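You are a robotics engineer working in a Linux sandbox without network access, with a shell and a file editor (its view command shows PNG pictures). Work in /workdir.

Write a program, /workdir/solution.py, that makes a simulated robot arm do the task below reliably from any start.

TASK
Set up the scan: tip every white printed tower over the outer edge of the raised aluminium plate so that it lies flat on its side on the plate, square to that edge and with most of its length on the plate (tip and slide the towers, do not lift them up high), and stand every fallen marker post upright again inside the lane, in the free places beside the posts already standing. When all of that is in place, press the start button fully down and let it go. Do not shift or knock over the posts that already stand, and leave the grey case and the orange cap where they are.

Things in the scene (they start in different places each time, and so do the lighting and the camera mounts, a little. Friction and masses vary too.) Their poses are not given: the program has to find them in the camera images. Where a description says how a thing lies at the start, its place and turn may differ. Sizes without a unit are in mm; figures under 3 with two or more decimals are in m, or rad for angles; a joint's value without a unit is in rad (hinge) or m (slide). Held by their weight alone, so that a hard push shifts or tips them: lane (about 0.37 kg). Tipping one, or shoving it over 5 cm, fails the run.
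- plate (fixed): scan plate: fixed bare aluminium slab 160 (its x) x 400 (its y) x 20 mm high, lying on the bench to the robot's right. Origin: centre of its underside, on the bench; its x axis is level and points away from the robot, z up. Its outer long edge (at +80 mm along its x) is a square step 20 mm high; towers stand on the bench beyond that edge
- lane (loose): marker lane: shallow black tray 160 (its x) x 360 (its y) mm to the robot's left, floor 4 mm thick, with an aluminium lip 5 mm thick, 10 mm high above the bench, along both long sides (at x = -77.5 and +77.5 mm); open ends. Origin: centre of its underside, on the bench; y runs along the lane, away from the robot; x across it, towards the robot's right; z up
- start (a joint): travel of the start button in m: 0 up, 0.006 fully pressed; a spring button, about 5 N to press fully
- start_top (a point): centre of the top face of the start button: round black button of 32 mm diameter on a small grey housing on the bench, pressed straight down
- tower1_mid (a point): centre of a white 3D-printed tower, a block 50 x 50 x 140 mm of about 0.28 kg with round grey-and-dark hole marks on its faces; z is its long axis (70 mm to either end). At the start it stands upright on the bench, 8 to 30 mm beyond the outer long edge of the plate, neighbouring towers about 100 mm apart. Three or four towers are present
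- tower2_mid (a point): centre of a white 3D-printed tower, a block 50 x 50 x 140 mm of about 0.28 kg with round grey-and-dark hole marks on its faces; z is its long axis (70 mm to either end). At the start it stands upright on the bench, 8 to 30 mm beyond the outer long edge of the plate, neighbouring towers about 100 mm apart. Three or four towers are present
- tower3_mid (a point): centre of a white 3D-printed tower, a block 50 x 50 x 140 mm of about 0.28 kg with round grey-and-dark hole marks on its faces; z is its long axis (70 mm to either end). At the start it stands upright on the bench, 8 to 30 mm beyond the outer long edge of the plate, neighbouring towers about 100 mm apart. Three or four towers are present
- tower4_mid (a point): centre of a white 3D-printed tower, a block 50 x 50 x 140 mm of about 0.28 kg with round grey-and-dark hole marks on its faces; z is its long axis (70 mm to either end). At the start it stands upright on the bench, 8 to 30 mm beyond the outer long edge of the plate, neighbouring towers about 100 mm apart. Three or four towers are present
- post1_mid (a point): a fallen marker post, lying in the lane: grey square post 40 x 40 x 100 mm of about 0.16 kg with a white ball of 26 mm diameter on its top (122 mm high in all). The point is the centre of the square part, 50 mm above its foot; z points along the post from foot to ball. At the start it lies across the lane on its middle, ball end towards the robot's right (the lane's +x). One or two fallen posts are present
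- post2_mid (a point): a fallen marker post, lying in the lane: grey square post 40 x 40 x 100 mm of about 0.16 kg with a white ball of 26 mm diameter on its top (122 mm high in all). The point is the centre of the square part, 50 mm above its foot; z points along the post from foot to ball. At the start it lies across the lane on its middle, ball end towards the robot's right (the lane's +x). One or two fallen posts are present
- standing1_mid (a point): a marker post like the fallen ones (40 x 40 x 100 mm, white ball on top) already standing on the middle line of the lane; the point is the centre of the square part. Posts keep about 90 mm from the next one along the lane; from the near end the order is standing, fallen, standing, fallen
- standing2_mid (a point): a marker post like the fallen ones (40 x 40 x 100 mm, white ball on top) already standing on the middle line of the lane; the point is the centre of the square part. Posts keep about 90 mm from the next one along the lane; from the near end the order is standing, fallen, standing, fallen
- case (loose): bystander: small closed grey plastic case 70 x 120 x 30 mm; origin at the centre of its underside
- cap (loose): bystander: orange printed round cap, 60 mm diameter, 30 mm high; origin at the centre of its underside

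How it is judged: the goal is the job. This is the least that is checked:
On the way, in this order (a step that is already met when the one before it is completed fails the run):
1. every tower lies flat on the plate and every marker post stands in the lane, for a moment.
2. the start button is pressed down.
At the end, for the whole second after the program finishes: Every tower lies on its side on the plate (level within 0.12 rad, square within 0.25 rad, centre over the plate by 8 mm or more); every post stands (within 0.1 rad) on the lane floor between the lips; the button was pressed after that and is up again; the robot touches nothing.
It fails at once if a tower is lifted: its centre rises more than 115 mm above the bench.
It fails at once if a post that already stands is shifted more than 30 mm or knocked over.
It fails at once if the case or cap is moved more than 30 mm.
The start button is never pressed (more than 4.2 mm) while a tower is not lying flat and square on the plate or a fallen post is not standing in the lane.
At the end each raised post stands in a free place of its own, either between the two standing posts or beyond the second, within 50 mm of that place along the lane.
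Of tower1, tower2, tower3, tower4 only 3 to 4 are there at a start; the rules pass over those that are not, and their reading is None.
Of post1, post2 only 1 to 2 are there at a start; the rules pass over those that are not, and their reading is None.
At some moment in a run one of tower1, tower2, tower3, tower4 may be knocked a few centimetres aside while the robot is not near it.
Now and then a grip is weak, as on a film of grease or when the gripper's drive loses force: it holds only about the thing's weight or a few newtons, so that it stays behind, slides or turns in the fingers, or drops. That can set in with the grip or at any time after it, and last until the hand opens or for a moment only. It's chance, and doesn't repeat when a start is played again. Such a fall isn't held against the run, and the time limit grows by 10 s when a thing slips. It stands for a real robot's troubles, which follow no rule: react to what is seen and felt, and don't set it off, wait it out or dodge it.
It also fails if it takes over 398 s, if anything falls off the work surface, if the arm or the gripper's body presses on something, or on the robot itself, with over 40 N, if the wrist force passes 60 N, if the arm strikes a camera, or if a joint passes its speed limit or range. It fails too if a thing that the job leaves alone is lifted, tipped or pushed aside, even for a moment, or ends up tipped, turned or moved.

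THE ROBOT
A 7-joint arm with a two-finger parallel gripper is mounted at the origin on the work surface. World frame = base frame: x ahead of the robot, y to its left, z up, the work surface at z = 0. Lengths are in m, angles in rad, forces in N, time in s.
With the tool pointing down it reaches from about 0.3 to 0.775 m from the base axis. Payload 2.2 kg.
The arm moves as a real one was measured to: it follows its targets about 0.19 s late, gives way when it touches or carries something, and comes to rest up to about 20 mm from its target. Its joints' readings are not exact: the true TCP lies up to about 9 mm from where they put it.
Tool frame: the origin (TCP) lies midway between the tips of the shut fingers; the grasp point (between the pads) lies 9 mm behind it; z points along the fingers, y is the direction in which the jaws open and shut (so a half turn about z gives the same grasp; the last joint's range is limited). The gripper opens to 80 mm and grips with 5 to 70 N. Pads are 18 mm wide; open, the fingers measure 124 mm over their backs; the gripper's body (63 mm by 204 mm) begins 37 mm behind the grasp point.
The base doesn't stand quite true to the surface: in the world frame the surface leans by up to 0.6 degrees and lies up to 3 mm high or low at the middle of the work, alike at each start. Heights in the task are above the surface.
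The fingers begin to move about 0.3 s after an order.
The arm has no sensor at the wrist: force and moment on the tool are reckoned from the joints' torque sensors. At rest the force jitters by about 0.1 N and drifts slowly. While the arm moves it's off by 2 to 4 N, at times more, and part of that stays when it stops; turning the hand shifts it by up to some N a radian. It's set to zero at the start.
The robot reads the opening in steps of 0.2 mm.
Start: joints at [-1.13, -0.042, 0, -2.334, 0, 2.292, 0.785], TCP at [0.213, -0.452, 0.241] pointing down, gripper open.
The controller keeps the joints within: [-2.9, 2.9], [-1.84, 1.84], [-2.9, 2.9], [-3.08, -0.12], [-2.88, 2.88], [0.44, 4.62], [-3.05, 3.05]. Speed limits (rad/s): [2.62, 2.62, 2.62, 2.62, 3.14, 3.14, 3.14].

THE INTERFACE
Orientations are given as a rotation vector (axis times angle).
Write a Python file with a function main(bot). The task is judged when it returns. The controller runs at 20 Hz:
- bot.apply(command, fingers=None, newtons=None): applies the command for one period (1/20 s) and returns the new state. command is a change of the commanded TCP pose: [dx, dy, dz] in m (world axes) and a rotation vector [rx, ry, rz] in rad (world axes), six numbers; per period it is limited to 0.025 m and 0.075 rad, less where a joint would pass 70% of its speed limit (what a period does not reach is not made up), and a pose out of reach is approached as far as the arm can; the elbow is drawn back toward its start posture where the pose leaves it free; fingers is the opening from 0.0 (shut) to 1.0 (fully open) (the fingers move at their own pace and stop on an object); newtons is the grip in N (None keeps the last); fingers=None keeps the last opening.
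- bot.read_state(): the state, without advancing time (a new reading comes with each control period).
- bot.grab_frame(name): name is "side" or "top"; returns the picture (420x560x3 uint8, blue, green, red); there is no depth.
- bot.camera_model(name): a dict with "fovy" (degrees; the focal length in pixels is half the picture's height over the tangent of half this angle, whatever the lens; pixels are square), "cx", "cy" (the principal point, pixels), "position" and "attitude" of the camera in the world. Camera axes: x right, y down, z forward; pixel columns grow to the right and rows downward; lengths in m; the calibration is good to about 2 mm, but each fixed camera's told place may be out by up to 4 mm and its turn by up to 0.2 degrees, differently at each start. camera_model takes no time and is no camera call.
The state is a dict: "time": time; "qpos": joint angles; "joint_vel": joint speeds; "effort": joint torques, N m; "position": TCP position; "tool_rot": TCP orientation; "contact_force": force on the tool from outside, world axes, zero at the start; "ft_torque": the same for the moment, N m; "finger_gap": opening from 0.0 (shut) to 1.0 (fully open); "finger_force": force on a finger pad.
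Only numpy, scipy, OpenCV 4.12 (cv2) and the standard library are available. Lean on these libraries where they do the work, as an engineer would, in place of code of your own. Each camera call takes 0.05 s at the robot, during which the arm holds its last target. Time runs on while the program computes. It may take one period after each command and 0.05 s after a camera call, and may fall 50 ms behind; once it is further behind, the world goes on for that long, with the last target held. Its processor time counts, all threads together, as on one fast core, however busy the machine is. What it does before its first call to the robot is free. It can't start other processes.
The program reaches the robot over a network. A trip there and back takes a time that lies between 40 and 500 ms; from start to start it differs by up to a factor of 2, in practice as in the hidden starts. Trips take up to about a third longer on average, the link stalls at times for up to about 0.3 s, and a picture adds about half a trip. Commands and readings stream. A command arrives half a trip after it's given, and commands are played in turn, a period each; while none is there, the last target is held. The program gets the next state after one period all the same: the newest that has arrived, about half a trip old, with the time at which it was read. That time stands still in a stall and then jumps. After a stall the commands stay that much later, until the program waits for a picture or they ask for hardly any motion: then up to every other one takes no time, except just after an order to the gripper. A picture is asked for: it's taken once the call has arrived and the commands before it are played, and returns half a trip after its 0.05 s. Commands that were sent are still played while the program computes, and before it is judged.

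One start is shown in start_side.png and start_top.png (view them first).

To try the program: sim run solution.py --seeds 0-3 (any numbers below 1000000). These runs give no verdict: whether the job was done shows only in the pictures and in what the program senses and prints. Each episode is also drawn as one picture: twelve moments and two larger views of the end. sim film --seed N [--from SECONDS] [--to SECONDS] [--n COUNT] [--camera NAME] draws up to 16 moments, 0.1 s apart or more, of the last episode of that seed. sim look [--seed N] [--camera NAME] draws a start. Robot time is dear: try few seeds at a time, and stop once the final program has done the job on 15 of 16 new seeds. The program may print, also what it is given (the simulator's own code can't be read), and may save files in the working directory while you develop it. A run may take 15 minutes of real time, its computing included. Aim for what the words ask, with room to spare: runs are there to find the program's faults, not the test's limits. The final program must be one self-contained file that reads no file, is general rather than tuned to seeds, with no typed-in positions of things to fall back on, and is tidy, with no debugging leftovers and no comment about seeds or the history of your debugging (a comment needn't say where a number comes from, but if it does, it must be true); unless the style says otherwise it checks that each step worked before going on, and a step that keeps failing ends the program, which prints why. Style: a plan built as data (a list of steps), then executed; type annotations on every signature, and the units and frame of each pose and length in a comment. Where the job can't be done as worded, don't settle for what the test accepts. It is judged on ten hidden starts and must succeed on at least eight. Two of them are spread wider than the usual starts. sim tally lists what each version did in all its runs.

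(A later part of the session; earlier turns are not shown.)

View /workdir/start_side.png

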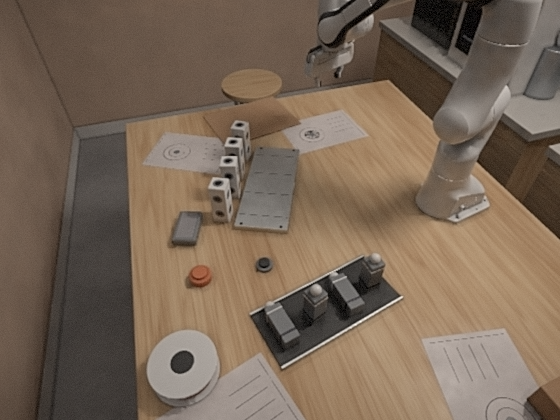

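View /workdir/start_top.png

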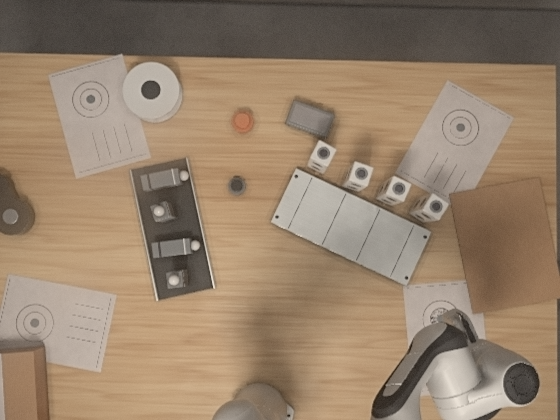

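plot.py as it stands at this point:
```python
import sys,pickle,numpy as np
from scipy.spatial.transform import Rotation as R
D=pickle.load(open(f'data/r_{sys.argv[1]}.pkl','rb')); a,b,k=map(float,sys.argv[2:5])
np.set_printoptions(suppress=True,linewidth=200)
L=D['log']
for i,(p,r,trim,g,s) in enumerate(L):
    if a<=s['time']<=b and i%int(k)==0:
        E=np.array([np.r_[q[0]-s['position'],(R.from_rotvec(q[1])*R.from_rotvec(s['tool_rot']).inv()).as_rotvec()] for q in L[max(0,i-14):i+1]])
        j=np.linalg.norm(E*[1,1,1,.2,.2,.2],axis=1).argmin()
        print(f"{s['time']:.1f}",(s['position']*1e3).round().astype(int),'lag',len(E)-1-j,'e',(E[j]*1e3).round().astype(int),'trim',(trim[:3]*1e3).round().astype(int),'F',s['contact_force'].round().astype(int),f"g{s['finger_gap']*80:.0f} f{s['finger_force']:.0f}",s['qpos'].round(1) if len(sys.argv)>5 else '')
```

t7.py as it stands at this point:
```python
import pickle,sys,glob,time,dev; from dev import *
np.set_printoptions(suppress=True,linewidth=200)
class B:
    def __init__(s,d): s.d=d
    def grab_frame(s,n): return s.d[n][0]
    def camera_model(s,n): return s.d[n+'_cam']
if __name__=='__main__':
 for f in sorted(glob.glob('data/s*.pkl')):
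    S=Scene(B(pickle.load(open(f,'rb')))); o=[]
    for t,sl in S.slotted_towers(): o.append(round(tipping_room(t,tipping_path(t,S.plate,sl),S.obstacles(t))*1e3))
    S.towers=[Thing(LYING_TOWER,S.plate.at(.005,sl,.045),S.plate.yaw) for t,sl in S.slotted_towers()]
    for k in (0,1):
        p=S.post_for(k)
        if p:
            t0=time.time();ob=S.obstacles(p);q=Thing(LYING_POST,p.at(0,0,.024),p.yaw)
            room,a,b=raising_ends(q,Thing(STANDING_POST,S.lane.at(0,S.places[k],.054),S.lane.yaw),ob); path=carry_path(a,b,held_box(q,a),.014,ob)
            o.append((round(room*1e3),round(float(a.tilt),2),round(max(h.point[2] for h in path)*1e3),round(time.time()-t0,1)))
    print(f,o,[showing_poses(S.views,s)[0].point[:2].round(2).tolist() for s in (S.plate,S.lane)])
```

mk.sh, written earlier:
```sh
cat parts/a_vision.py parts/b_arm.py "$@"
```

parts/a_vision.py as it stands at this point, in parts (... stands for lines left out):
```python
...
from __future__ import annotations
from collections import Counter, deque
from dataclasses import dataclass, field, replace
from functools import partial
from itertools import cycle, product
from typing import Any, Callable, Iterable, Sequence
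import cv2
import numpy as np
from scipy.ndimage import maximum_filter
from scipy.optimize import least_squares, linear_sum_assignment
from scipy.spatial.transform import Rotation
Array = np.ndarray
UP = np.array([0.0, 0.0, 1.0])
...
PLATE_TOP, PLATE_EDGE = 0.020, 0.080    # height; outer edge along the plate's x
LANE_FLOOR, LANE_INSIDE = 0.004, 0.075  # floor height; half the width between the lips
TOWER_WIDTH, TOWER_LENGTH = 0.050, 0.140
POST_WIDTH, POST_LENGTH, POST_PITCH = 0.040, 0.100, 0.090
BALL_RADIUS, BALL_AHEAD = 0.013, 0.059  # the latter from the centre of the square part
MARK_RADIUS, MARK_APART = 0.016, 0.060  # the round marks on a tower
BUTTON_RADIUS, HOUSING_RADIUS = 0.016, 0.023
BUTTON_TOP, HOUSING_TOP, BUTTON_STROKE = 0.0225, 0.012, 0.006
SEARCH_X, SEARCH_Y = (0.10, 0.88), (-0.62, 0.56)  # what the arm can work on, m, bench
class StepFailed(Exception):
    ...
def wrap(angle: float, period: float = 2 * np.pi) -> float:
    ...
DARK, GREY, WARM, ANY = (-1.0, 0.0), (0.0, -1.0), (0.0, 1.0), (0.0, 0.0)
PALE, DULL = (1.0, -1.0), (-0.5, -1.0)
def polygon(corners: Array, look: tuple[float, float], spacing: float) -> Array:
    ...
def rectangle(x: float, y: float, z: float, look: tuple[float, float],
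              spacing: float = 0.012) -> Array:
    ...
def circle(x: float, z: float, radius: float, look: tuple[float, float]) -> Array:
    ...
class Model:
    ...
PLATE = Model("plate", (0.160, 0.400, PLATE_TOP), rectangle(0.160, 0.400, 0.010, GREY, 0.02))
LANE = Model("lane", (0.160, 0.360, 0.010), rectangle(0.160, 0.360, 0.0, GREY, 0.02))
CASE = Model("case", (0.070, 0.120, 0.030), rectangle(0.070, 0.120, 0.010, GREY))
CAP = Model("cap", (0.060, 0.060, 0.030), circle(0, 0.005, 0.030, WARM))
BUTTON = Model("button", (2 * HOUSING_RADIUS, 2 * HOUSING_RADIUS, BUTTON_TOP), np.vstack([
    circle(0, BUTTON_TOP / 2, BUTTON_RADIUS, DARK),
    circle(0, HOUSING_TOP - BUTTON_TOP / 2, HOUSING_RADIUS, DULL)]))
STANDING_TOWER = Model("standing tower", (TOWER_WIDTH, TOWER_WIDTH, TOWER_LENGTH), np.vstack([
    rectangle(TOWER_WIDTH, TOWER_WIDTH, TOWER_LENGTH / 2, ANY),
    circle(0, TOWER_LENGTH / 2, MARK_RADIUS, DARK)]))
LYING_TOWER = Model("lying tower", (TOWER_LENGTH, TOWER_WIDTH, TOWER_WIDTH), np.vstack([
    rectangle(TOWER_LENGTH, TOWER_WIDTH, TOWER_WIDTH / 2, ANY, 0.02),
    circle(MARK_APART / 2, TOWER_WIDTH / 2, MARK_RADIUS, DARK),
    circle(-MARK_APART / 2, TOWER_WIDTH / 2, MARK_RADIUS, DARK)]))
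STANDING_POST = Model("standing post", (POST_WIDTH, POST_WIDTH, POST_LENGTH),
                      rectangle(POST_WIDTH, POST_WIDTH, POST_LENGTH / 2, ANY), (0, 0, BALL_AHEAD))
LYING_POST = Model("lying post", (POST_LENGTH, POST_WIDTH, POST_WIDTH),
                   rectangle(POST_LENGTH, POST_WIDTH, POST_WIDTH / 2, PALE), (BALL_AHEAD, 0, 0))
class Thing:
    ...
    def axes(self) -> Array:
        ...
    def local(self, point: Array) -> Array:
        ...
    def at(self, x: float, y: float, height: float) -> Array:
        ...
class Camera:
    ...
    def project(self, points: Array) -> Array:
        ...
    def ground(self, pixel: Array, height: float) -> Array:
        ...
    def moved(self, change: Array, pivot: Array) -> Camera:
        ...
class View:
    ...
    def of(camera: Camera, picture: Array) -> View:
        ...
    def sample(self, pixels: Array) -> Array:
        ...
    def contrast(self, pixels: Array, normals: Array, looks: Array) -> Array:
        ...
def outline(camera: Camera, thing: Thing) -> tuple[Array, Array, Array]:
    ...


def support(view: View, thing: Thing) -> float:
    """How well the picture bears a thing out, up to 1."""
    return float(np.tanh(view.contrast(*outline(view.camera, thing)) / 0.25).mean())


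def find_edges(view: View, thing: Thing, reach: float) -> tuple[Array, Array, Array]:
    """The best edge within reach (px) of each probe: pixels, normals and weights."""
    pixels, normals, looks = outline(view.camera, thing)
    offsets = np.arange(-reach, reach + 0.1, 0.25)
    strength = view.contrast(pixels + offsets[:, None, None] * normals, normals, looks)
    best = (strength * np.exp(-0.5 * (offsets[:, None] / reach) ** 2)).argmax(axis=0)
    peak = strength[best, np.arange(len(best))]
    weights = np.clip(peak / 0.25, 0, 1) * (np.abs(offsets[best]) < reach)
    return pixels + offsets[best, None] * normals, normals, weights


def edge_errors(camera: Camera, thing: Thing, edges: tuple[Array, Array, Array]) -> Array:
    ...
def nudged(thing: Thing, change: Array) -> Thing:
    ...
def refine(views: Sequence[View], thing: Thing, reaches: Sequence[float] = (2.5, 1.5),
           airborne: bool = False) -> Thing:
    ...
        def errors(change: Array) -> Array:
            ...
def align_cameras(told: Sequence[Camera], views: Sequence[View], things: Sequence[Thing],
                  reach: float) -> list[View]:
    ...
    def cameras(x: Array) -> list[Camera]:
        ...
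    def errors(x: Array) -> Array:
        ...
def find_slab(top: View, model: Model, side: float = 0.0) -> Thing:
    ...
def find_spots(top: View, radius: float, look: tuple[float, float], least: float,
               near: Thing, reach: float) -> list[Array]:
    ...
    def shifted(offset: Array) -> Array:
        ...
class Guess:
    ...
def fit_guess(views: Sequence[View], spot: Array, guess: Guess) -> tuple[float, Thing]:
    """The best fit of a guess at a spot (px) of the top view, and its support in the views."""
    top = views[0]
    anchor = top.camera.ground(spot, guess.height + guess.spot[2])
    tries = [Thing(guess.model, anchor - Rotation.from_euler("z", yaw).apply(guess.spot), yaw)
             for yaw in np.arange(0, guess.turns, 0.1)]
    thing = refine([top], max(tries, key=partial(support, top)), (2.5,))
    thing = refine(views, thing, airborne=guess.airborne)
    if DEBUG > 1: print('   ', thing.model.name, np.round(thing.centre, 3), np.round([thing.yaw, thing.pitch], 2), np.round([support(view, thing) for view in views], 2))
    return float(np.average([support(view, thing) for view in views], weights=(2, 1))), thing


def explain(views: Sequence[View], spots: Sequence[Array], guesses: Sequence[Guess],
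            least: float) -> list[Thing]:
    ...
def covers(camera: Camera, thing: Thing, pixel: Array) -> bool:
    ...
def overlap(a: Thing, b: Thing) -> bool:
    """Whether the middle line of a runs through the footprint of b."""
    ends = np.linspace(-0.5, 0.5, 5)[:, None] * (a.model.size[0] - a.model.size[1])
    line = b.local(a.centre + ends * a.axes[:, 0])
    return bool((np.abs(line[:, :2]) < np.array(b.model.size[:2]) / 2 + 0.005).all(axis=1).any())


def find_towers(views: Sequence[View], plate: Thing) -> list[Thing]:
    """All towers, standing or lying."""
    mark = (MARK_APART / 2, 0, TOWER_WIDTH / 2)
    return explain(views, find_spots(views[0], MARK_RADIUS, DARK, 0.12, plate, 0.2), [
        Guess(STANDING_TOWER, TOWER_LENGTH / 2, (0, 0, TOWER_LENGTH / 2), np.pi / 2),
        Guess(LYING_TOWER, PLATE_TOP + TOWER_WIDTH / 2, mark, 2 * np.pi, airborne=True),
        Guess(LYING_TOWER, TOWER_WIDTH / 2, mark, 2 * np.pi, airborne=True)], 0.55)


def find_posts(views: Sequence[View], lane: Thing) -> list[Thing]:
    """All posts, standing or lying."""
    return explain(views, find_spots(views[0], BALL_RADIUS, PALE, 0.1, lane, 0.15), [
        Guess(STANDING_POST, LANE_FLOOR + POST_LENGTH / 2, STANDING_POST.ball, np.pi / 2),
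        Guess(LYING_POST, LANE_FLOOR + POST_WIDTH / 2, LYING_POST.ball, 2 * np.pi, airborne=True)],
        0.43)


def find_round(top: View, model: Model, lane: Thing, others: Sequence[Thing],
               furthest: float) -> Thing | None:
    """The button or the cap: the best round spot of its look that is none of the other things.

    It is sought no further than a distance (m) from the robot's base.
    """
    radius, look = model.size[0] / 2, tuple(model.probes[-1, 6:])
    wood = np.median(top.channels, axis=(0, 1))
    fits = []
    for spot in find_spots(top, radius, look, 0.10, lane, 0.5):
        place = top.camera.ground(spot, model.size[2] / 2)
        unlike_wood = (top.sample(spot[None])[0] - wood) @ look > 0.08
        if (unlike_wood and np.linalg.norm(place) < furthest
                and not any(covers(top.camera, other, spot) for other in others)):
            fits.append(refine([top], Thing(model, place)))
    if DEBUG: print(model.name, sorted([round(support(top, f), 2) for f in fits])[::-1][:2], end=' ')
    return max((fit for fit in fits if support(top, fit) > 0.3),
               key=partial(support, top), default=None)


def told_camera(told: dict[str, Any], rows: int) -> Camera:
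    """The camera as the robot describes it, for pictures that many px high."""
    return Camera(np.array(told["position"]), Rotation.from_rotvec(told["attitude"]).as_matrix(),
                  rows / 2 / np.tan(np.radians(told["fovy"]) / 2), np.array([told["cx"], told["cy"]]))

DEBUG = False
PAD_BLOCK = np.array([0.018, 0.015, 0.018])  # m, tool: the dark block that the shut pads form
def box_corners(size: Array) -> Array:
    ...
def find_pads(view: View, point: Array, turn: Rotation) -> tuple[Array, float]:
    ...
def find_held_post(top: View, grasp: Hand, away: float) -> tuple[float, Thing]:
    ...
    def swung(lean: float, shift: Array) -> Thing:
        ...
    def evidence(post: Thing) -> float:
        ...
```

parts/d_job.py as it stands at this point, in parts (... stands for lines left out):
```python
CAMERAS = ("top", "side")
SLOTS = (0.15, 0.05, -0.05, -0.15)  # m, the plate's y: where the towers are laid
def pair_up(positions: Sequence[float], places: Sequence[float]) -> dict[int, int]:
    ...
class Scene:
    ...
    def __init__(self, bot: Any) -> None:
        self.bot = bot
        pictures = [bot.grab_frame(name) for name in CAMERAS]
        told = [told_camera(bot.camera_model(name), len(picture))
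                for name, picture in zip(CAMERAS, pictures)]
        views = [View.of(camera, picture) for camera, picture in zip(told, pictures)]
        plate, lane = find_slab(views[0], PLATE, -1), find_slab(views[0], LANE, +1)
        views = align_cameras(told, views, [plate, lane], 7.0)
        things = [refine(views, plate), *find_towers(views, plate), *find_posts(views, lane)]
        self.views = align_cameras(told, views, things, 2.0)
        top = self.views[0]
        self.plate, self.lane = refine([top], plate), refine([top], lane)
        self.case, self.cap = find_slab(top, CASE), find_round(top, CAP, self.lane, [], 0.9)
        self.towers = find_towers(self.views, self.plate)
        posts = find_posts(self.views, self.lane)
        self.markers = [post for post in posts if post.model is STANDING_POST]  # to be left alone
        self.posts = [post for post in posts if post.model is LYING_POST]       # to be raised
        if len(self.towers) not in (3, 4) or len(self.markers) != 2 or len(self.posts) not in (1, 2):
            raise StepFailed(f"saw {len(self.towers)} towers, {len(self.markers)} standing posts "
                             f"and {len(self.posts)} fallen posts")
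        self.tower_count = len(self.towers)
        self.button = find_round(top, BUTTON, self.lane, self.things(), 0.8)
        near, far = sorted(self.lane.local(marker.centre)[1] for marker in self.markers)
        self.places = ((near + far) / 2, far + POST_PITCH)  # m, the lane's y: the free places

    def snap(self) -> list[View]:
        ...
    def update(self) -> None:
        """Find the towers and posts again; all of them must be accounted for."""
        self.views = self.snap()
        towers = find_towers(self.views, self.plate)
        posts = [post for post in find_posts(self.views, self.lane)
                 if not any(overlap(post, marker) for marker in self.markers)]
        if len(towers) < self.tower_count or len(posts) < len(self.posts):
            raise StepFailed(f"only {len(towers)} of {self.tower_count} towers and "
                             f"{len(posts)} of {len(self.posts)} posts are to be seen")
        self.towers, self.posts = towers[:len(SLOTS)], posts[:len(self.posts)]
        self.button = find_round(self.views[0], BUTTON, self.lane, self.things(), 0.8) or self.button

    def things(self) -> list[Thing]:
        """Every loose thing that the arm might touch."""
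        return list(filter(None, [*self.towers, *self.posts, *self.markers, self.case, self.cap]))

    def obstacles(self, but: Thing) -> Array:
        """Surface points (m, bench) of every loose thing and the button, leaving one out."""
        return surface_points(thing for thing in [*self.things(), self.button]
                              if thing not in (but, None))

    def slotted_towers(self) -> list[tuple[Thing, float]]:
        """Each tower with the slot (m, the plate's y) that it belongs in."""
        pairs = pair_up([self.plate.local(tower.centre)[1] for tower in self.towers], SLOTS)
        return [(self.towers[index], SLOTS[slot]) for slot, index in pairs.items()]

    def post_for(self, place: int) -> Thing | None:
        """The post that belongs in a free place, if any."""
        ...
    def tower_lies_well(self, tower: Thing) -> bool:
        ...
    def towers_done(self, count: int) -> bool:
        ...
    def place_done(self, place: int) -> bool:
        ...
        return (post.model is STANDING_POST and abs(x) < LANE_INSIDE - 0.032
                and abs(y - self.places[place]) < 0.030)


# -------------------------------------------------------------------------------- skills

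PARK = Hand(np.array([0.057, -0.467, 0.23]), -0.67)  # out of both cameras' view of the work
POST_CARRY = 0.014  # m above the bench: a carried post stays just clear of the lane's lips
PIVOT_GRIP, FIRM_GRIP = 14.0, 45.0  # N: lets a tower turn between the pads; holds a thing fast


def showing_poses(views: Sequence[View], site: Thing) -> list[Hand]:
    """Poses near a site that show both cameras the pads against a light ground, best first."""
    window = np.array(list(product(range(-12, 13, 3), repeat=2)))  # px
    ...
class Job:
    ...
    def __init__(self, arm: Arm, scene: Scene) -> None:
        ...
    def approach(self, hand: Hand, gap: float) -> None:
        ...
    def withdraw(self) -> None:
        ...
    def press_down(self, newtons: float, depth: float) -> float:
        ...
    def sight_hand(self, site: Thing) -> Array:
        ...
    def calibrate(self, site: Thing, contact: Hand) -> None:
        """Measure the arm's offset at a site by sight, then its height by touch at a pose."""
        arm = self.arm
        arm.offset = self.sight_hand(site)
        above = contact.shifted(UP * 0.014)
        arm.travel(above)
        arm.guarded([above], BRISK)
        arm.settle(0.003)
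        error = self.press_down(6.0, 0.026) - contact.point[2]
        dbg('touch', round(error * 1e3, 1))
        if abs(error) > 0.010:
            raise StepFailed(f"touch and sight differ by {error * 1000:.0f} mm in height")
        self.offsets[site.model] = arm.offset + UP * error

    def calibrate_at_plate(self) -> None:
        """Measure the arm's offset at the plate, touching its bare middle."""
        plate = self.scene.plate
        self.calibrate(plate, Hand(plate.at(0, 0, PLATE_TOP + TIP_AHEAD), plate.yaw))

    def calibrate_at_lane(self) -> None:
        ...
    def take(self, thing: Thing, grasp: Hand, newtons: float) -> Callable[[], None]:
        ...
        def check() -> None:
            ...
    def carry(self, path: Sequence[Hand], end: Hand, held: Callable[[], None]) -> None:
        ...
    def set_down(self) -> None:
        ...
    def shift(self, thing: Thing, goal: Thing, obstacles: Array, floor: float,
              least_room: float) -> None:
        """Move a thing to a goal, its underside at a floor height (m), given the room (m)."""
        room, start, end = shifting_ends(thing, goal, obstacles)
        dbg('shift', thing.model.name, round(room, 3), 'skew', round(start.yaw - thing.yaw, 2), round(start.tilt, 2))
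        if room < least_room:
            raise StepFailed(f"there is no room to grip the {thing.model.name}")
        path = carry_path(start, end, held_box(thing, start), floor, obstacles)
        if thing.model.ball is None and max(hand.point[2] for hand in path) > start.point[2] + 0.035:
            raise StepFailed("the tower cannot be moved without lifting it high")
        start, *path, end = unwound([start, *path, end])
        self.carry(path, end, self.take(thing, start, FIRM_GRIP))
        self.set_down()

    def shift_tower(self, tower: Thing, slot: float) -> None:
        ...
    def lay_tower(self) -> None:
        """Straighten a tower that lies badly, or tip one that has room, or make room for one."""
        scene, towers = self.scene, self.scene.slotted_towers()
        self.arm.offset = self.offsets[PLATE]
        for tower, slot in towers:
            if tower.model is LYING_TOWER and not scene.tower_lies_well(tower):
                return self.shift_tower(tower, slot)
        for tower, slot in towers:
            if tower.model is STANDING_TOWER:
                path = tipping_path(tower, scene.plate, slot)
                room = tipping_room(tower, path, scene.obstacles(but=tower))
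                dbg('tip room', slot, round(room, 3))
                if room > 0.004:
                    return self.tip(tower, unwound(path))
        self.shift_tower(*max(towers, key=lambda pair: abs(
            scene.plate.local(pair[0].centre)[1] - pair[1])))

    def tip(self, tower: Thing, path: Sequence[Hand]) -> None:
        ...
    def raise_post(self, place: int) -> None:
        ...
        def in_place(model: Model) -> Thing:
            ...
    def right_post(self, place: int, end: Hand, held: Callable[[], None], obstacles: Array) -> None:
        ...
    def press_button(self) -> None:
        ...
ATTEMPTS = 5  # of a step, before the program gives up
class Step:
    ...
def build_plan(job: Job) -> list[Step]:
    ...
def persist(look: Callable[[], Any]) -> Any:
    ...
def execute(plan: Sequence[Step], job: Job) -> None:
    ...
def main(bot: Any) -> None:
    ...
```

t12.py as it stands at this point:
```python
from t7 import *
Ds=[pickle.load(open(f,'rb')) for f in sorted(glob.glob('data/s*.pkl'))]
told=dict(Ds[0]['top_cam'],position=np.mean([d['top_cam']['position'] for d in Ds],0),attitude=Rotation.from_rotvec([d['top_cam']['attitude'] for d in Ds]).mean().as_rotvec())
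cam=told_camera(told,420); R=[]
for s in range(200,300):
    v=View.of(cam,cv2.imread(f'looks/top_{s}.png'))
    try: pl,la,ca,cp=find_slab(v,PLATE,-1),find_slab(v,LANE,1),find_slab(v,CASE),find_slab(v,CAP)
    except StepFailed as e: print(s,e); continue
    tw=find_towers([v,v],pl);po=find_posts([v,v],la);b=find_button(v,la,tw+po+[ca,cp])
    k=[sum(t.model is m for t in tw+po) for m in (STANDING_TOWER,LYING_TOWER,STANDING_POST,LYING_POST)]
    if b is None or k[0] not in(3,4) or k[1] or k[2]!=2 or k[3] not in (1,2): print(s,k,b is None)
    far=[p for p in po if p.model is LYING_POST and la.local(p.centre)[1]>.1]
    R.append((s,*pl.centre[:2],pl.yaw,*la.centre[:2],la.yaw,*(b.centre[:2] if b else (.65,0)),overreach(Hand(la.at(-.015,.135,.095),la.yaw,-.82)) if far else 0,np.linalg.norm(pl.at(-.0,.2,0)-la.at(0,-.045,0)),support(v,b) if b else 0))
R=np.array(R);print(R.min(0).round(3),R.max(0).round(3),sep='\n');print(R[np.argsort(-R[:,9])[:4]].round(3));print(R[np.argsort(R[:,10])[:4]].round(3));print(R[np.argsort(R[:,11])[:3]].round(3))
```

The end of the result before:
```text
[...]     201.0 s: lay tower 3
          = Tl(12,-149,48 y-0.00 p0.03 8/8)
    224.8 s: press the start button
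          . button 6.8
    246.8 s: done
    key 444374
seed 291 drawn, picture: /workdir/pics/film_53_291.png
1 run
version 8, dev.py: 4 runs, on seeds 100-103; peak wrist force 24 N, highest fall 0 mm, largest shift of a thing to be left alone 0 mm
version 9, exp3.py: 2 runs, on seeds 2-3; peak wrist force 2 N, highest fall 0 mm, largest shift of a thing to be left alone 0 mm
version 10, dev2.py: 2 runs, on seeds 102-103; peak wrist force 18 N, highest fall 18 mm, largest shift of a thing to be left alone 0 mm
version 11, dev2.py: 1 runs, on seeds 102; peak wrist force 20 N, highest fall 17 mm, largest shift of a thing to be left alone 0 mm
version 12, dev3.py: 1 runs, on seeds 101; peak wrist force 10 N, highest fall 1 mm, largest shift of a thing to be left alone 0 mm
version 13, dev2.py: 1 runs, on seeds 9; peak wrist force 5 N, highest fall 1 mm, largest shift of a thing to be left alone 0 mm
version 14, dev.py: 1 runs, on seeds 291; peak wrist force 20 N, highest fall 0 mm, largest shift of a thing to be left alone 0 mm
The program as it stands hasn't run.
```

```bash
cd /workdir; sim film --seed 9 --from 28 --to 52 --n 16 --camera side | tee /tmp/o; cp $(sed 's/.*picture: //' /tmp/o) pics/a.png; python3 plot.py 421447 40 46 4 | cut -c1-110; python3 - <<'E'
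from t7 import *
for n in ('296','00','01','241'):
    S=Scene(B(pickle.load(open(f'data/s{n}.pkl','rb'))));top=S.views[0]
    print([(top.camera.ground(s,.01)[:2].round(2).tolist(),round(support(top,refine([top],Thing(BUTTON,top.camera.ground(s,.011)))),2)) for s in find_spots(top,.023,DULL,.1,S.lane,.5) if not any(covers(top.camera,o,s) for o in S.things())])
E
```

View /workdir/pics/a.png

```text
picture: /workdir/pics/part_0_9.png
40.2 [505 178  46] lag 12 e [  0   3  -1   9   6 -16] trim [9 1 1] F [-4 -1 -1] g65 f0 
40.4 [508 179  46] lag 14 e [ -2   1  -2   8  11 -20] trim [9 2 1] F [-5  0  1] g65 f0 
40.6 [509 180  41] lag 11 e [ -3   0   0  11  13 -20] trim [9 2 1] F [-2  1  0] g65 f0 
40.8 [508 181  33] lag 11 e [ -3  -1   0  12   9 -19] trim [9 1 1] F [-2  0 -2] g65 f0 
41.0 [509 182  31] lag 14 e [ -3  -1   0  10   8 -19] trim [8 1 1] F [-3 -1 -2] g65 f0 
41.2 [509 182  32] lag 14 e [ -4  -1  -3   6   9 -17] trim [8 0 1] F [-3 -1  0] g65 f0 
41.4 [510 181  32] lag 14 e [ -5   0  -4   4  10 -15] trim [ 7 -1  1] F [-3 -1 -1] g65 f0 
41.6 [510 180  32] lag 14 e [ -5   1  -3   2  10 -13] trim [ 6 -1  0] F [-3  0 -1] g65 f0 
41.8 [510 179  32] lag 14 e [ -5   1  -3   1  10 -12] trim [ 5 -1  0] F [-4  0 -2] g65 f0 
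42.0 [510 179  31] lag 14 e [ -5   2  -2   0  11 -12] trim [ 4 -1  0] F [-4  0 -1] g65 f0 
42.2 [510 179  30] lag 14 e [ -5   1  -2   0  12 -13] trim [ 3 -1  0] F [-4  0 -1] g65 f0 
42.4 [510 179  30] lag 14 e [ -5   1  -1   0  13 -14] trim [ 2 -1  0] F [-4  0 -1] g65 f0 
42.6 [510 180  30] lag 14 e [ -5   1  -1   0  14 -15] trim [ 1 -1  0] F [-4  0  0] g65 f0 
42.8 [509 180  30] lag 14 e [ -4   1  -1   0  14 -16] trim [ 1 -1  1] F [-4  0 -1] g65 f0 
43.0 [508 180  30] lag 14 e [ -3   1  -1   0  14 -16] trim [ 0 -1  1] F [-3  0 -1] g65 f0 
43.2 [508 180  29] lag 14 e [ -2   1  -1   0  14 -16] trim [ 0 -1  2] F [-3  0 -1] g65 f0 
43.4 [507 180  29] lag 14 e [ -2   1  -1   0  14 -16] trim [ 0 -2  2] F [-3  0 -1] g65 f0 
43.6 [507 180  29] lag 14 e [ -2   1  -1   0  14 -16] trim [ 0 -2  3] F [-3  0 -2] g65 f0 
43.8 [507 180  29] lag 14 e [ -2   1  -1   0  14 -16] trim [ 0 -2  3] F [-3  0 -1] g65 f0 
44.0 [507 179  30] lag 14 e [ -2   1  -1  -1  15 -17] trim [ 0 -2  3] F [-3  0 -2] g65 f0 
44.2 [507 179  30] lag 14 e [ -2   1  -1  -1  16 -17] trim [ 0 -2  3] F [-2  0 -2] g57 f0 
44.4 [507 179  30] lag 14 e [ -2   1  -1  -1  17 -17] trim [ 0 -2  3] F [-2  0 -2] g40 f45 
44.6 [507 179  30] lag 14 e [ -2   1  -1  -1  17 -17] trim [ 0 -2  3] F [-2  0 -2] g40 f6 
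44.8 [507 179  30] lag 0 e [ -2   1   1   0  18 -17] trim [ 0 -2  3] F [-2  0 -2] g40 f5 
45.0 [507 179  30] lag 4 e [ -2   1   1   0  18 -18] trim [ 0 -2  3] F [-2  0 -2] g40 f5 
45.2 [507 180  30] lag 8 e [ -2   1   0  -1  19 -18] trim [ 0 -2  3] F [-3 -1 -2] g40 f5 
45.4 [509 180  34] lag 10 e [ -3   0   1   0  17 -15] trim [ 0 -2  3] F [-2 -1 -2] g40 f5 
45.6 [510 181  46] lag 10 e [ -5   0   1  -3  13 -14] trim [ 0 -2  3] F [-4  0 -2] g40 f5 
45.8 [511 181  60] lag 10 e [ -6   1  -2  -6   9 -12] trim [-1 -2  3] F [-3 -1  1] g28 f0 
46.0 [510 182  73] lag 9 e [ -6   1   0 -12   4 -12] trim [-2 -2  3] F [-2 -1  0] g1 f0 
[([0.85, 0.31], 0.22), ([0.66, 0.01], 0.43), ([0.64, 0.16], 0.43), ([0.6, 0.7], 0.33), ([0.59, 0.29], 0.32), ([0.55, -0.01], 0.27), ([0.52, 0.63], 0.39), ([0.47, 0.64], 0.37), ([0.47, 0.69], 0.45), ([0.34, -0.34], 0.16), ([0.33, 0.04], 0.39), ([0.28, 0.17], 0.16), ([0.25, -0.53], 0.29), ([0.22, 0.6], 0.07), ([0.13, -0.43], 0.33), ([0.09, -0.58], 0.34), ([0.09, -0.4], 0.34)]
[([0.85, 0.31], 0.51), ([0.69, 0.25], 0.62), ([0.68, 0.09], 0.79), ([0.64, 0.36], 0.42), ([0.64, 0.22], 0.41), ([0.57, -0.02], 0.15), ([0.57, 0.24], 0.31), ([0.55, 0.32], 0.32), ([0.5, 0.63], 0.17), ([0.47, 0.68], 0.39), ([0.46, 0.06], 0.11), ([0.41, 0.16], 0.32), ([0.39, 0.12], 0.29), ([0.36, -0.34], 0.21), ([0.34, 0.23], 0.36), ([0.24, -0.26], 0.2), ([0.14, -0.42], 0.37), ([0.13, 0.56], 0.26), ([0.11, -0.4], 0.38), ([0.1, -0.39], 0.37), ([0.05, 0.55], 0.25), ([0.03, 0.55], 0.24)]
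[([0.85, 0.31], 0.49), ([0.71, 0.06], 0.79), ([0.68, 0.2], 0.67), ([0.67, 0.26], 0.26), ([0.64, 0.01], 0.2), ([0.63, 0.32], 0.37), ([0.63, 0.18], 0.47), ([0.5, -0.35], 0.18), ([0.5, 0.06], 0.13), ([0.51, 0.64], 0.2), ([0.49, 0.14], 0.48), ([0.48, 0.64], 0.32), ([0.45, 0.12], 0.27), ([0.46, 0.67], 0.41), ([0.37, -0.3], 0.1), ([0.37, 0.09], 0.4), ([0.34, 0.18], 0.36), ([0.33, 0.22], 0.39), ([0.17, 0.59], 0.19), ([0.16, 0.63], 0.15), ([0.14, -0.41], 0.4), ([0.12, -0.4], 0.39), ([0.07, -0.37], 0.42), ([0.05, -0.3], 0.39), ([0.02, -0.29], 0.46), ([0.0, -0.08], 0.18)]
[([0.85, 0.31], 0.36), ([0.78, 0.25], 0.2), ([0.68, -0.15], 0.77), ([0.61, 0.23], 0.44), ([0.59, -0.01], 0.17), ([0.57, 0.36], 0.19), ([0.56, 0.22], 0.61), ([0.54, 0.29], 0.45), ([0.46, 0.05], 0.13), ([0.45, 0.23], 0.26), ([0.46, 0.68], 0.32), ([0.44, 0.18], 0.36), ([0.41, -0.35], 0.26), ([0.4, 0.16], 0.44), ([0.37, 0.23], 0.34), ([0.3, 0.12], 0.38), ([0.28, -0.28], 0.17), ([0.29, 0.15], 0.4), ([0.27, 0.19], 0.38), ([0.26, 0.25], 0.45), ([0.14, -0.42], 0.37), ([0.12, -0.4], 0.37), ([0.12, 0.55], 0.24), ([0.09, -0.38], 0.34), ([0.07, -0.37], 0.34), ([0.01, -0.29], 0.45), ([-0.01, -0.09], 0.25)]
```

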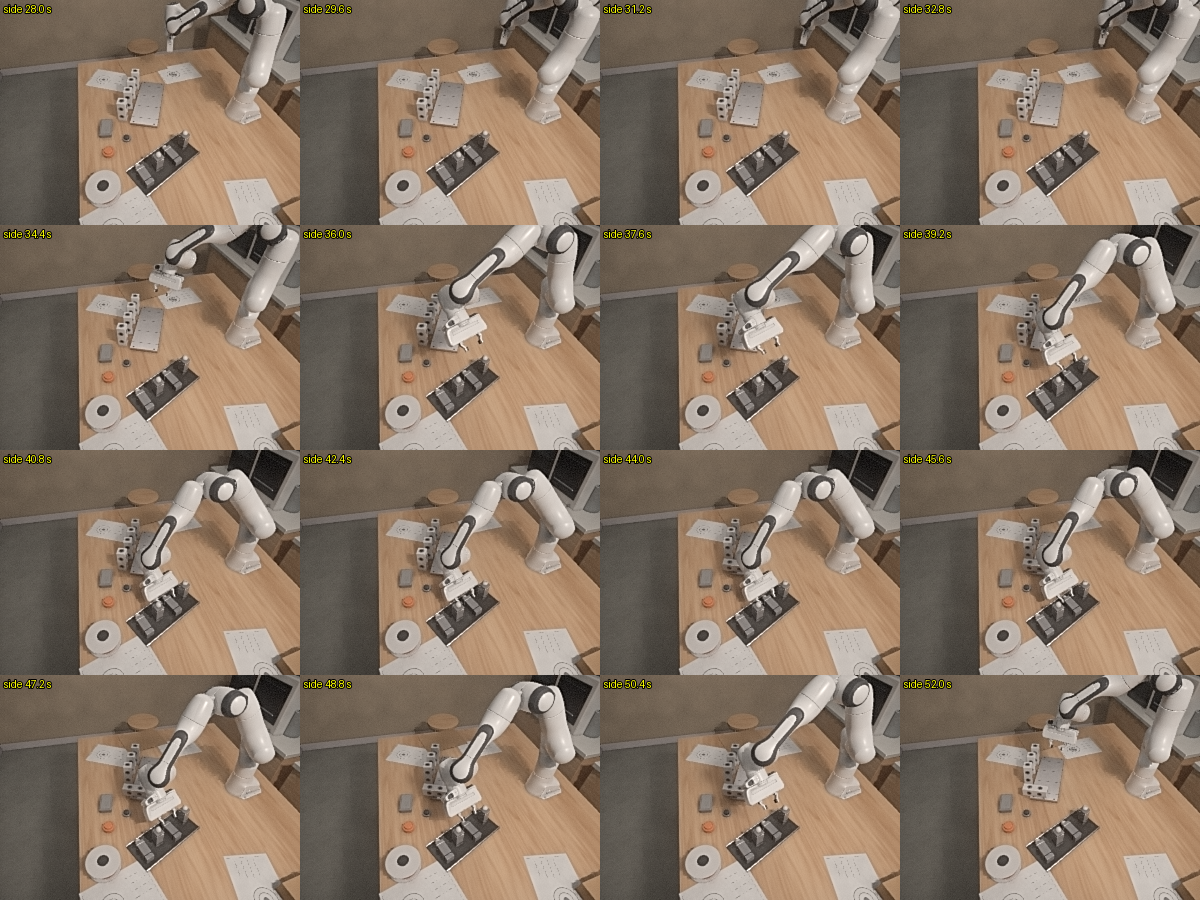

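```bash
cd /workdir; python3 - <<'E'
s=open('parts/a_vision.py').read()
s=s.replace('''def find_edges(''','''def joint_support(views: Sequence[View], thing: Thing) -> float:
    """The support in the top and the side view together; the top view counts double."""
    return float(np.average([support(view, thing) for view in views], weights=(2, 1)))


def find_edges(''')
s=s.replace("return float(np.average([support(view, thing) for view in views], weights=(2, 1))), thing","return joint_support(views, thing), thing")
a=s.index("def find_round"); b=s.index("def told_camera")
s=s[:a]+'''def find_round(views: Sequence[View], model: Model, lane: Thing,
               others: Sequence[Thing]) -> Thing | None:
    """The button or the cap: the best round spot of its look that is none of the other things."""
    top, look = views[0], tuple(model.probes[-1, 6:])
    wood = np.median(top.channels, axis=(0, 1))
    fits = []
    for spot in find_spots(top, model.size[0] / 2, look, 0.10, lane, 0.5):
        place = top.camera.ground(spot, model.size[2] / 2)
        in_area = SEARCH_X[0] < place[0] < SEARCH_X[1] and SEARCH_Y[0] < place[1] < SEARCH_Y[1]
        if (in_area and (top.sample(spot[None])[0] - wood) @ look > 0.08
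                and not any(covers(top.camera, other, spot) for other in [lane, *others])):
            fits.append(refine([top], Thing(model, place)))
    if DEBUG: print(model.name, sorted([round(joint_support(views, f), 2) for f in fits])[::-1][:2], end=' ')
    return max((fit for fit in fits if joint_support(views, fit) > 0.25),
               key=partial(joint_support, views), default=None)


'''+s[b:]
s=s.replace('''def find_towers(views: Sequence[View], plate: Thing) -> list[Thing]:
    """All towers, standing or lying."""''','''def find_towers(views: Sequence[View], plate: Thing, least: float = 0.55) -> list[Thing]:
    """All towers, standing or lying, that have at least the given support."""''').replace("airborne=True)], 0.55)","airborne=True)], least)")
open('parts/a_vision.py','w').write(s)
s=open('parts/d_job.py').read()
s=s.replace("find_round(top, CAP, self.lane, [], 0.9)","find_round(self.views, CAP, self.lane, [])")
s=s.replace("find_round(top, BUTTON, self.lane, self.things(), 0.8)","self.find_button()").replace("find_round(self.views[0], BUTTON, self.lane, self.things(), 0.8)","self.find_button()")
s=s.replace('''    def things(self)''','''    def find_button(self) -> Thing | None:
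        """The start button, unless it is hidden."""
        return find_round(self.views, BUTTON, self.lane, [self.plate, *self.things()])

    def things(self)''')
s=s.replace('''        towers = find_towers(self.views, self.plate)
        posts = [post''','''        towers = find_towers(self.views, self.plate)
        if len(towers) < self.tower_count:  # one that is known to be there may be in glare
            towers = find_towers(self.views, self.plate, 0.48)[:self.tower_count]
        posts = [post''')
a=s.index("    def obstacles"); b=s.index("    def slotted_towers")
s=s[:a]+'''    def obstacles(self, but: Thing) -> Array:
        """Surface points (m, bench) of the loose things and the button around a thing."""
        return surface_points(thing for thing in [*self.things(), self.button]
                              if thing not in (but, None)
                              and np.linalg.norm(thing.centre - but.centre) < 0.5)

'''+s[b:]
s=s.replace('''        """Measure the arm's offset at the plate, touching its bare middle."""
        plate = self.scene.plate
        self.calibrate(plate, Hand(plate.at(0, 0, PLATE_TOP + TIP_AHEAD), plate.yaw))''','''        """Measure the arm's offset at the plate, touching a bare part of it."""
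        plate = self.scene.plate
        obstacles, boxes = self.scene.obstacles(but=plate), gripper_boxes(0.0)
        spots = [Hand(plate.at(x, y, PLATE_TOP + TIP_AHEAD), plate.yaw + turn)
                 for turn, x, y in product((0, np.pi / 2), (0, -0.05), (0, 0.1, -0.1))]
        self.calibrate(plate, max(spots, key=lambda hand: min(
            clearance([hand], boxes, obstacles), 0.03)))''')
s=s.replace("contact.shifted(UP * 0.014)","contact.shifted(UP * 0.018)").replace("press_down(6.0, 0.026)","press_down(6.0, 0.030)").replace("abs(error) > 0.010","abs(error) > 0.012")
a=s.index('        """Straighten a tower that'); b=s.index("    def tip(")
s=s[:a]+'''        """Tip a tower that has room; else straighten one that lies badly or is in the way."""
        scene, towers = self.scene, self.scene.slotted_towers()
        self.arm.offset = self.offsets[PLATE]
        for tower, slot in towers:
            if tower.model is STANDING_TOWER:
                path = tipping_path(tower, scene.plate, slot)
                room = tipping_room(tower, path, scene.obstacles(but=tower))
                dbg('tip room', slot, round(room, 3))
                if room > 0.003:
                    return self.tip(tower, unwound(path))
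        for tower, slot in towers:
            if tower.model is LYING_TOWER and not scene.tower_lies_well(tower):
                return self.shift_tower(tower, slot)
        self.shift_tower(*max(towers, key=lambda pair: abs(
            scene.plate.local(pair[0].centre)[1] - pair[1])))

'''+s[b:]
s=s.replace('''        if thing.model.ball is None and max(hand.point[2] for hand in path) > start.point[2] + 0.035:
''','''        highest = thing.centre[2] + max(hand.point[2] for hand in path) - start.point[2]
        if thing.model in (STANDING_TOWER, LYING_TOWER) and highest > TOWER_CEILING:
''').replace("POST_CARRY = 0.014","TOWER_CEILING = 0.100  # m above the bench: a tower's centre is never planned higher\nPOST_CARRY = 0.014",1)
open('parts/d_job.py','w').write(s)
E
sh mk.sh parts/c_paths.py parts/d_job.py parts/z_dbg.py > dev.py; python3 - <<'E' | awk '{printf "%s%s",$0,(NR%2?"  ||  ":"\n")}'
from t7 import *
dev.DEBUG=1
for f in sorted(glob.glob('data/s*.pkl')):
    S=Scene(B(pickle.load(open(f,'rb')))); print(f[5:9],S.cap and S.cap.centre[:2].round(2),S.button.centre[:2].round(2))
E
cat > parts/y_reach.py <<'E'
EASY_REACH=0.62
_o=overreach
def overreach(h): return _o(h) if h.point[2]>.06 else 0.
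_bp=build_plan
def build_plan(job): return _bp(job)[:3]
E
sh mk.sh parts/c_paths.py parts/d_job.py parts/z_dbg.py parts/y_reach.py > dev2.py; sim run dev2.py --seeds 0; sim run dev.py --seeds 243
```

```text
cap [0.63, 0.19] button [0.71, 0.37] s00. [0.77 0.12] [0.68 0.09]  ||  cap [0.58, 0.29] button [0.73, 0.35] s01. [0.79 0.1 ] [0.71 0.06]
cap [0.45, 0.31] button [0.73, 0.28] s07. [0.81 0.13] [ 0.62 -0.04]  ||  cap [0.58] button [0.71, 0.33] s08. [0.76 0.06] [0.7 0. ]
cap [0.63, 0.35] button [0.72, 0.34] s09. [0.8  0.11] [0.7  0.04]  ||  cap [0.56, 0.24] button [0.68, 0.31] s10. [0.82 0.07] [0.67 0.06]
cap [0.55, 0.27] button [0.65, 0.36] s11. [0.78 0.1 ] [0.64 0.06]  ||  cap [0.44, 0.23] button [0.58, 0.35] s12. [0.8  0.08] [0.6  0.03]
cap [0.58, 0.31] button [0.68, 0.3] s13. [0.79 0.12] [0.71 0.08]  ||  cap [0.53] button [0.71, 0.34] s14. [0.8  0.13] [ 0.7  -0.03]
cap [0.47] button [0.58, 0.29] s15. [0.77 0.11] [0.58 0.03]  ||  cap [0.4, 0.34] button [0.58, 0.35] s16. [0.73 0.13] [0.58 0.07]
cap [0.67, 0.33] button [0.64, 0.3] s17. [0.79 0.11] [ 0.68 -0.04]  ||  cap [0.52, 0.22] button [0.73, 0.32] s18. [0.76 0.12] [0.71 0.  ]
cap [0.37, 0.3] button [0.5, 0.27] s19. [0.79 0.1 ] [ 0.7  -0.03]  ||  cap [0.5, 0.26] button [0.64, 0.34] s20. [0.79 0.08] [0.69 0.04]
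cap [0.59, 0.22] button [0.73, 0.33] s200 [0.76 0.08] [ 0.58 -0.08]  ||  cap [0.6, 0.23] button [0.68, 0.34] s208 [0.79 0.16] [0.58 0.04]
cap [0.47] button [0.63, 0.28] s21. [0.74 0.09] [0.7  0.02]  ||  cap [0.63, 0.36] button [0.75, 0.3] s215 [0.76 0.04] [0.67 0.02]
cap [0.59, 0.31] button [0.69, 0.26] s22. [0.73 0.09] [0.59 0.09]  ||  cap [0.34, 0.18] button [0.59, 0.26] s222 [0.8  0.14] [0.58 0.05]
cap [0.69, 0.33] button [0.71, 0.33] s223 [0.81 0.13] [0.58 0.01]  ||  cap [0.62, 0.25] button [0.63, 0.32] s229 [0.8  0.07] [0.7  0.09]
cap [0.63, 0.35] button [0.77, 0.28] s241 [0.78 0.08] [ 0.68 -0.15]  ||  cap [0.47, 0.24] button [0.53, 0.32] s243 [0.83 0.08] [0.7  0.04]
cap [0.66, 0.38] button [0.74, 0.38] s246 [0.81 0.07] [ 0.59 -0.04]  ||  cap [0.62, 0.36] button [0.7, 0.37] s247 [0.8  0.13] [0.7  0.04]
cap [0.4, 0.23] button [0.61, 0.3] s274 [0.78 0.12] [0.59 0.1 ]  ||  cap [0.52, 0.29] button [0.6, 0.31] s281 [0.78 0.1 ] [0.71 0.03]
cap [0.6, 0.3] button [0.71, 0.26] s289 [0.8  0.09] [0.66 0.1 ]  ||  cap [0.64, 0.21] button [0.73, 0.35] s291 [0.81 0.09] [0.7  0.09]
cap [0.47] button [0.67, 0.32] s292 [0.82 0.12] [0.66 0.08]  ||  cap [0.41] button [0.4, 0.23] s296 [0.8  0.07] [0.66 0.  ]
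seed 0: ran (71.36 s, 6.42 s of it while the program computed)
  peaks (forces smoothed over 0.04 s; joint_speed as a share of its limit): {'wrist_N': 8.97, 'joint_speed': 0.44}
  printed:
      1.6 s: calibrate at the lane
          . offset [0.51 0.07 0.23] [-2.  -1.3  1.7] [0.63 0.6 ] 0.07 [-0.5  0.1  0.3 -2.4  1.5  2.   1.5]
          . touch 2.7
          = Ts(125,149,70 y0.14 8/8) Ts(130,-48,70 y-0.03 8/8) Ts(115,47,70 y0.06 8/8) Ts(129,-152,70 y-0.09 8/7) Pl(-1,126,20 y-0.03 9/6) [-0.048  0.132]
     29.1 s: raise the post of place 2
          . raise room 0.0147 0.95 swing 1.6 0.0 0.0
          . set down 1.5 [-2. -0. -1. -6. 10. -2.] [ 0.5  0.7 -0.  -2.  -0.1  3.3  0.9]
          = Ts(111,-167,70 y-0.01 8/7) Ps(-3,132,54 y0.02 7/8)
     68.2 s: done
    key 428274
seed 0 drawn, picture: /workdir/pics/film_54_0.png
1 run
seed 243: ran (249.93 s, 18.57 s of it while the program computed)
  peaks (forces smoothed over 0.04 s; joint_speed as a share of its limit): {'wrist_N': 16.76, 'joint_speed': 0.44}
  printed:
      1.6 s: calibrate at the lane
          . offset [0.58 0.15 0.23] [0.4 2.3 3.5] [0.7  0.61] 0.12 [-0.4  0.3  0.5 -2.2  1.4  2.2  1.5]
          . touch 1.1
          = Ts(117,48,70 y-0.02 9/9) Ts(120,147,70 y-0.06 9/8) Ts(128,-145,70 y-0.11 8/9) Ts(127,-51,70 y-0.05 8/9) Pl(-5,139,22 y-0.10 9/7) [-0.041  0.142]
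     29.4 s: raise the post of place 2
          . raise room 0.007 1.0 swing 0.1 0.0 0.0
          . shift lying post 0.017 skew 0.0 -0.7
          . set down -0.3 [ -1.  -0.  -1.   4.   1. -10.] [ 1.   0.9 -0.3 -1.5 -0.5  2.1 -0.1]
          = Ts(126,-40,70 y-0.08 8/9) Ts(137,-100,70 y0.04 8/9) Pl(11,144,22 y0.04 9/6)
     58.6 s: raise the post of place 2
          . raise room 0.02 0.75 swing -0.0 0.0 0.0
          . lean 0.0
          . set down 0.4 [ 0.  1. -1. 13.  3.  2.] [ 1.1  0.9 -0.4 -1.5 -0.5  1.9 -0.1]
          = Ps(-11,142,54 y-0.02 8/8)
     93.3 s: calibrate at the plate
          . offset [ 0.41 -0.32  0.23] [0.5 1.1 3.3] [0.65 0.6 ] 0.26 [-1.2  0.5  0.2 -1.8  0.8  1.4  1.4]
          . touch 1.8
    113.6 s: lay tower 1
          = Tl(15,150,44 y-0.01 8/7)
    136.5 s: lay tower 2
          . tip room 0.05 0.002
          . tip room -0.05 -0.007
          . tip room -0.15 -0.007
          . shift standing tower 0.019 skew 0.0 0.0
          . set down -0.1 [ 1. -1. -1. -9. -9.  0.] [-0.8  0.6 -0.  -1.7 -0.   2.3 -1.2]
          = Ts(122,-149,70 y0.01 8/9)
    158.1 s: lay tower 2
          . tip room 0.05 0.003
          . tip room -0.05 0.003
          = Tl(14,-51,45 y-0.01 8/7)
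    180.2 s: lay tower 3
          = Tl(14,49,46 y-0.02 7/9)
    202.3 s: lay tower 4
          = Tl(13,-151,45 y-0.01 8/8)
    223.3 s: press the start button
          . button 7.3
    246.5 s: done
    key 434909
seed 243 drawn, picture: /workdir/pics/film_55_243.png
1 run
```

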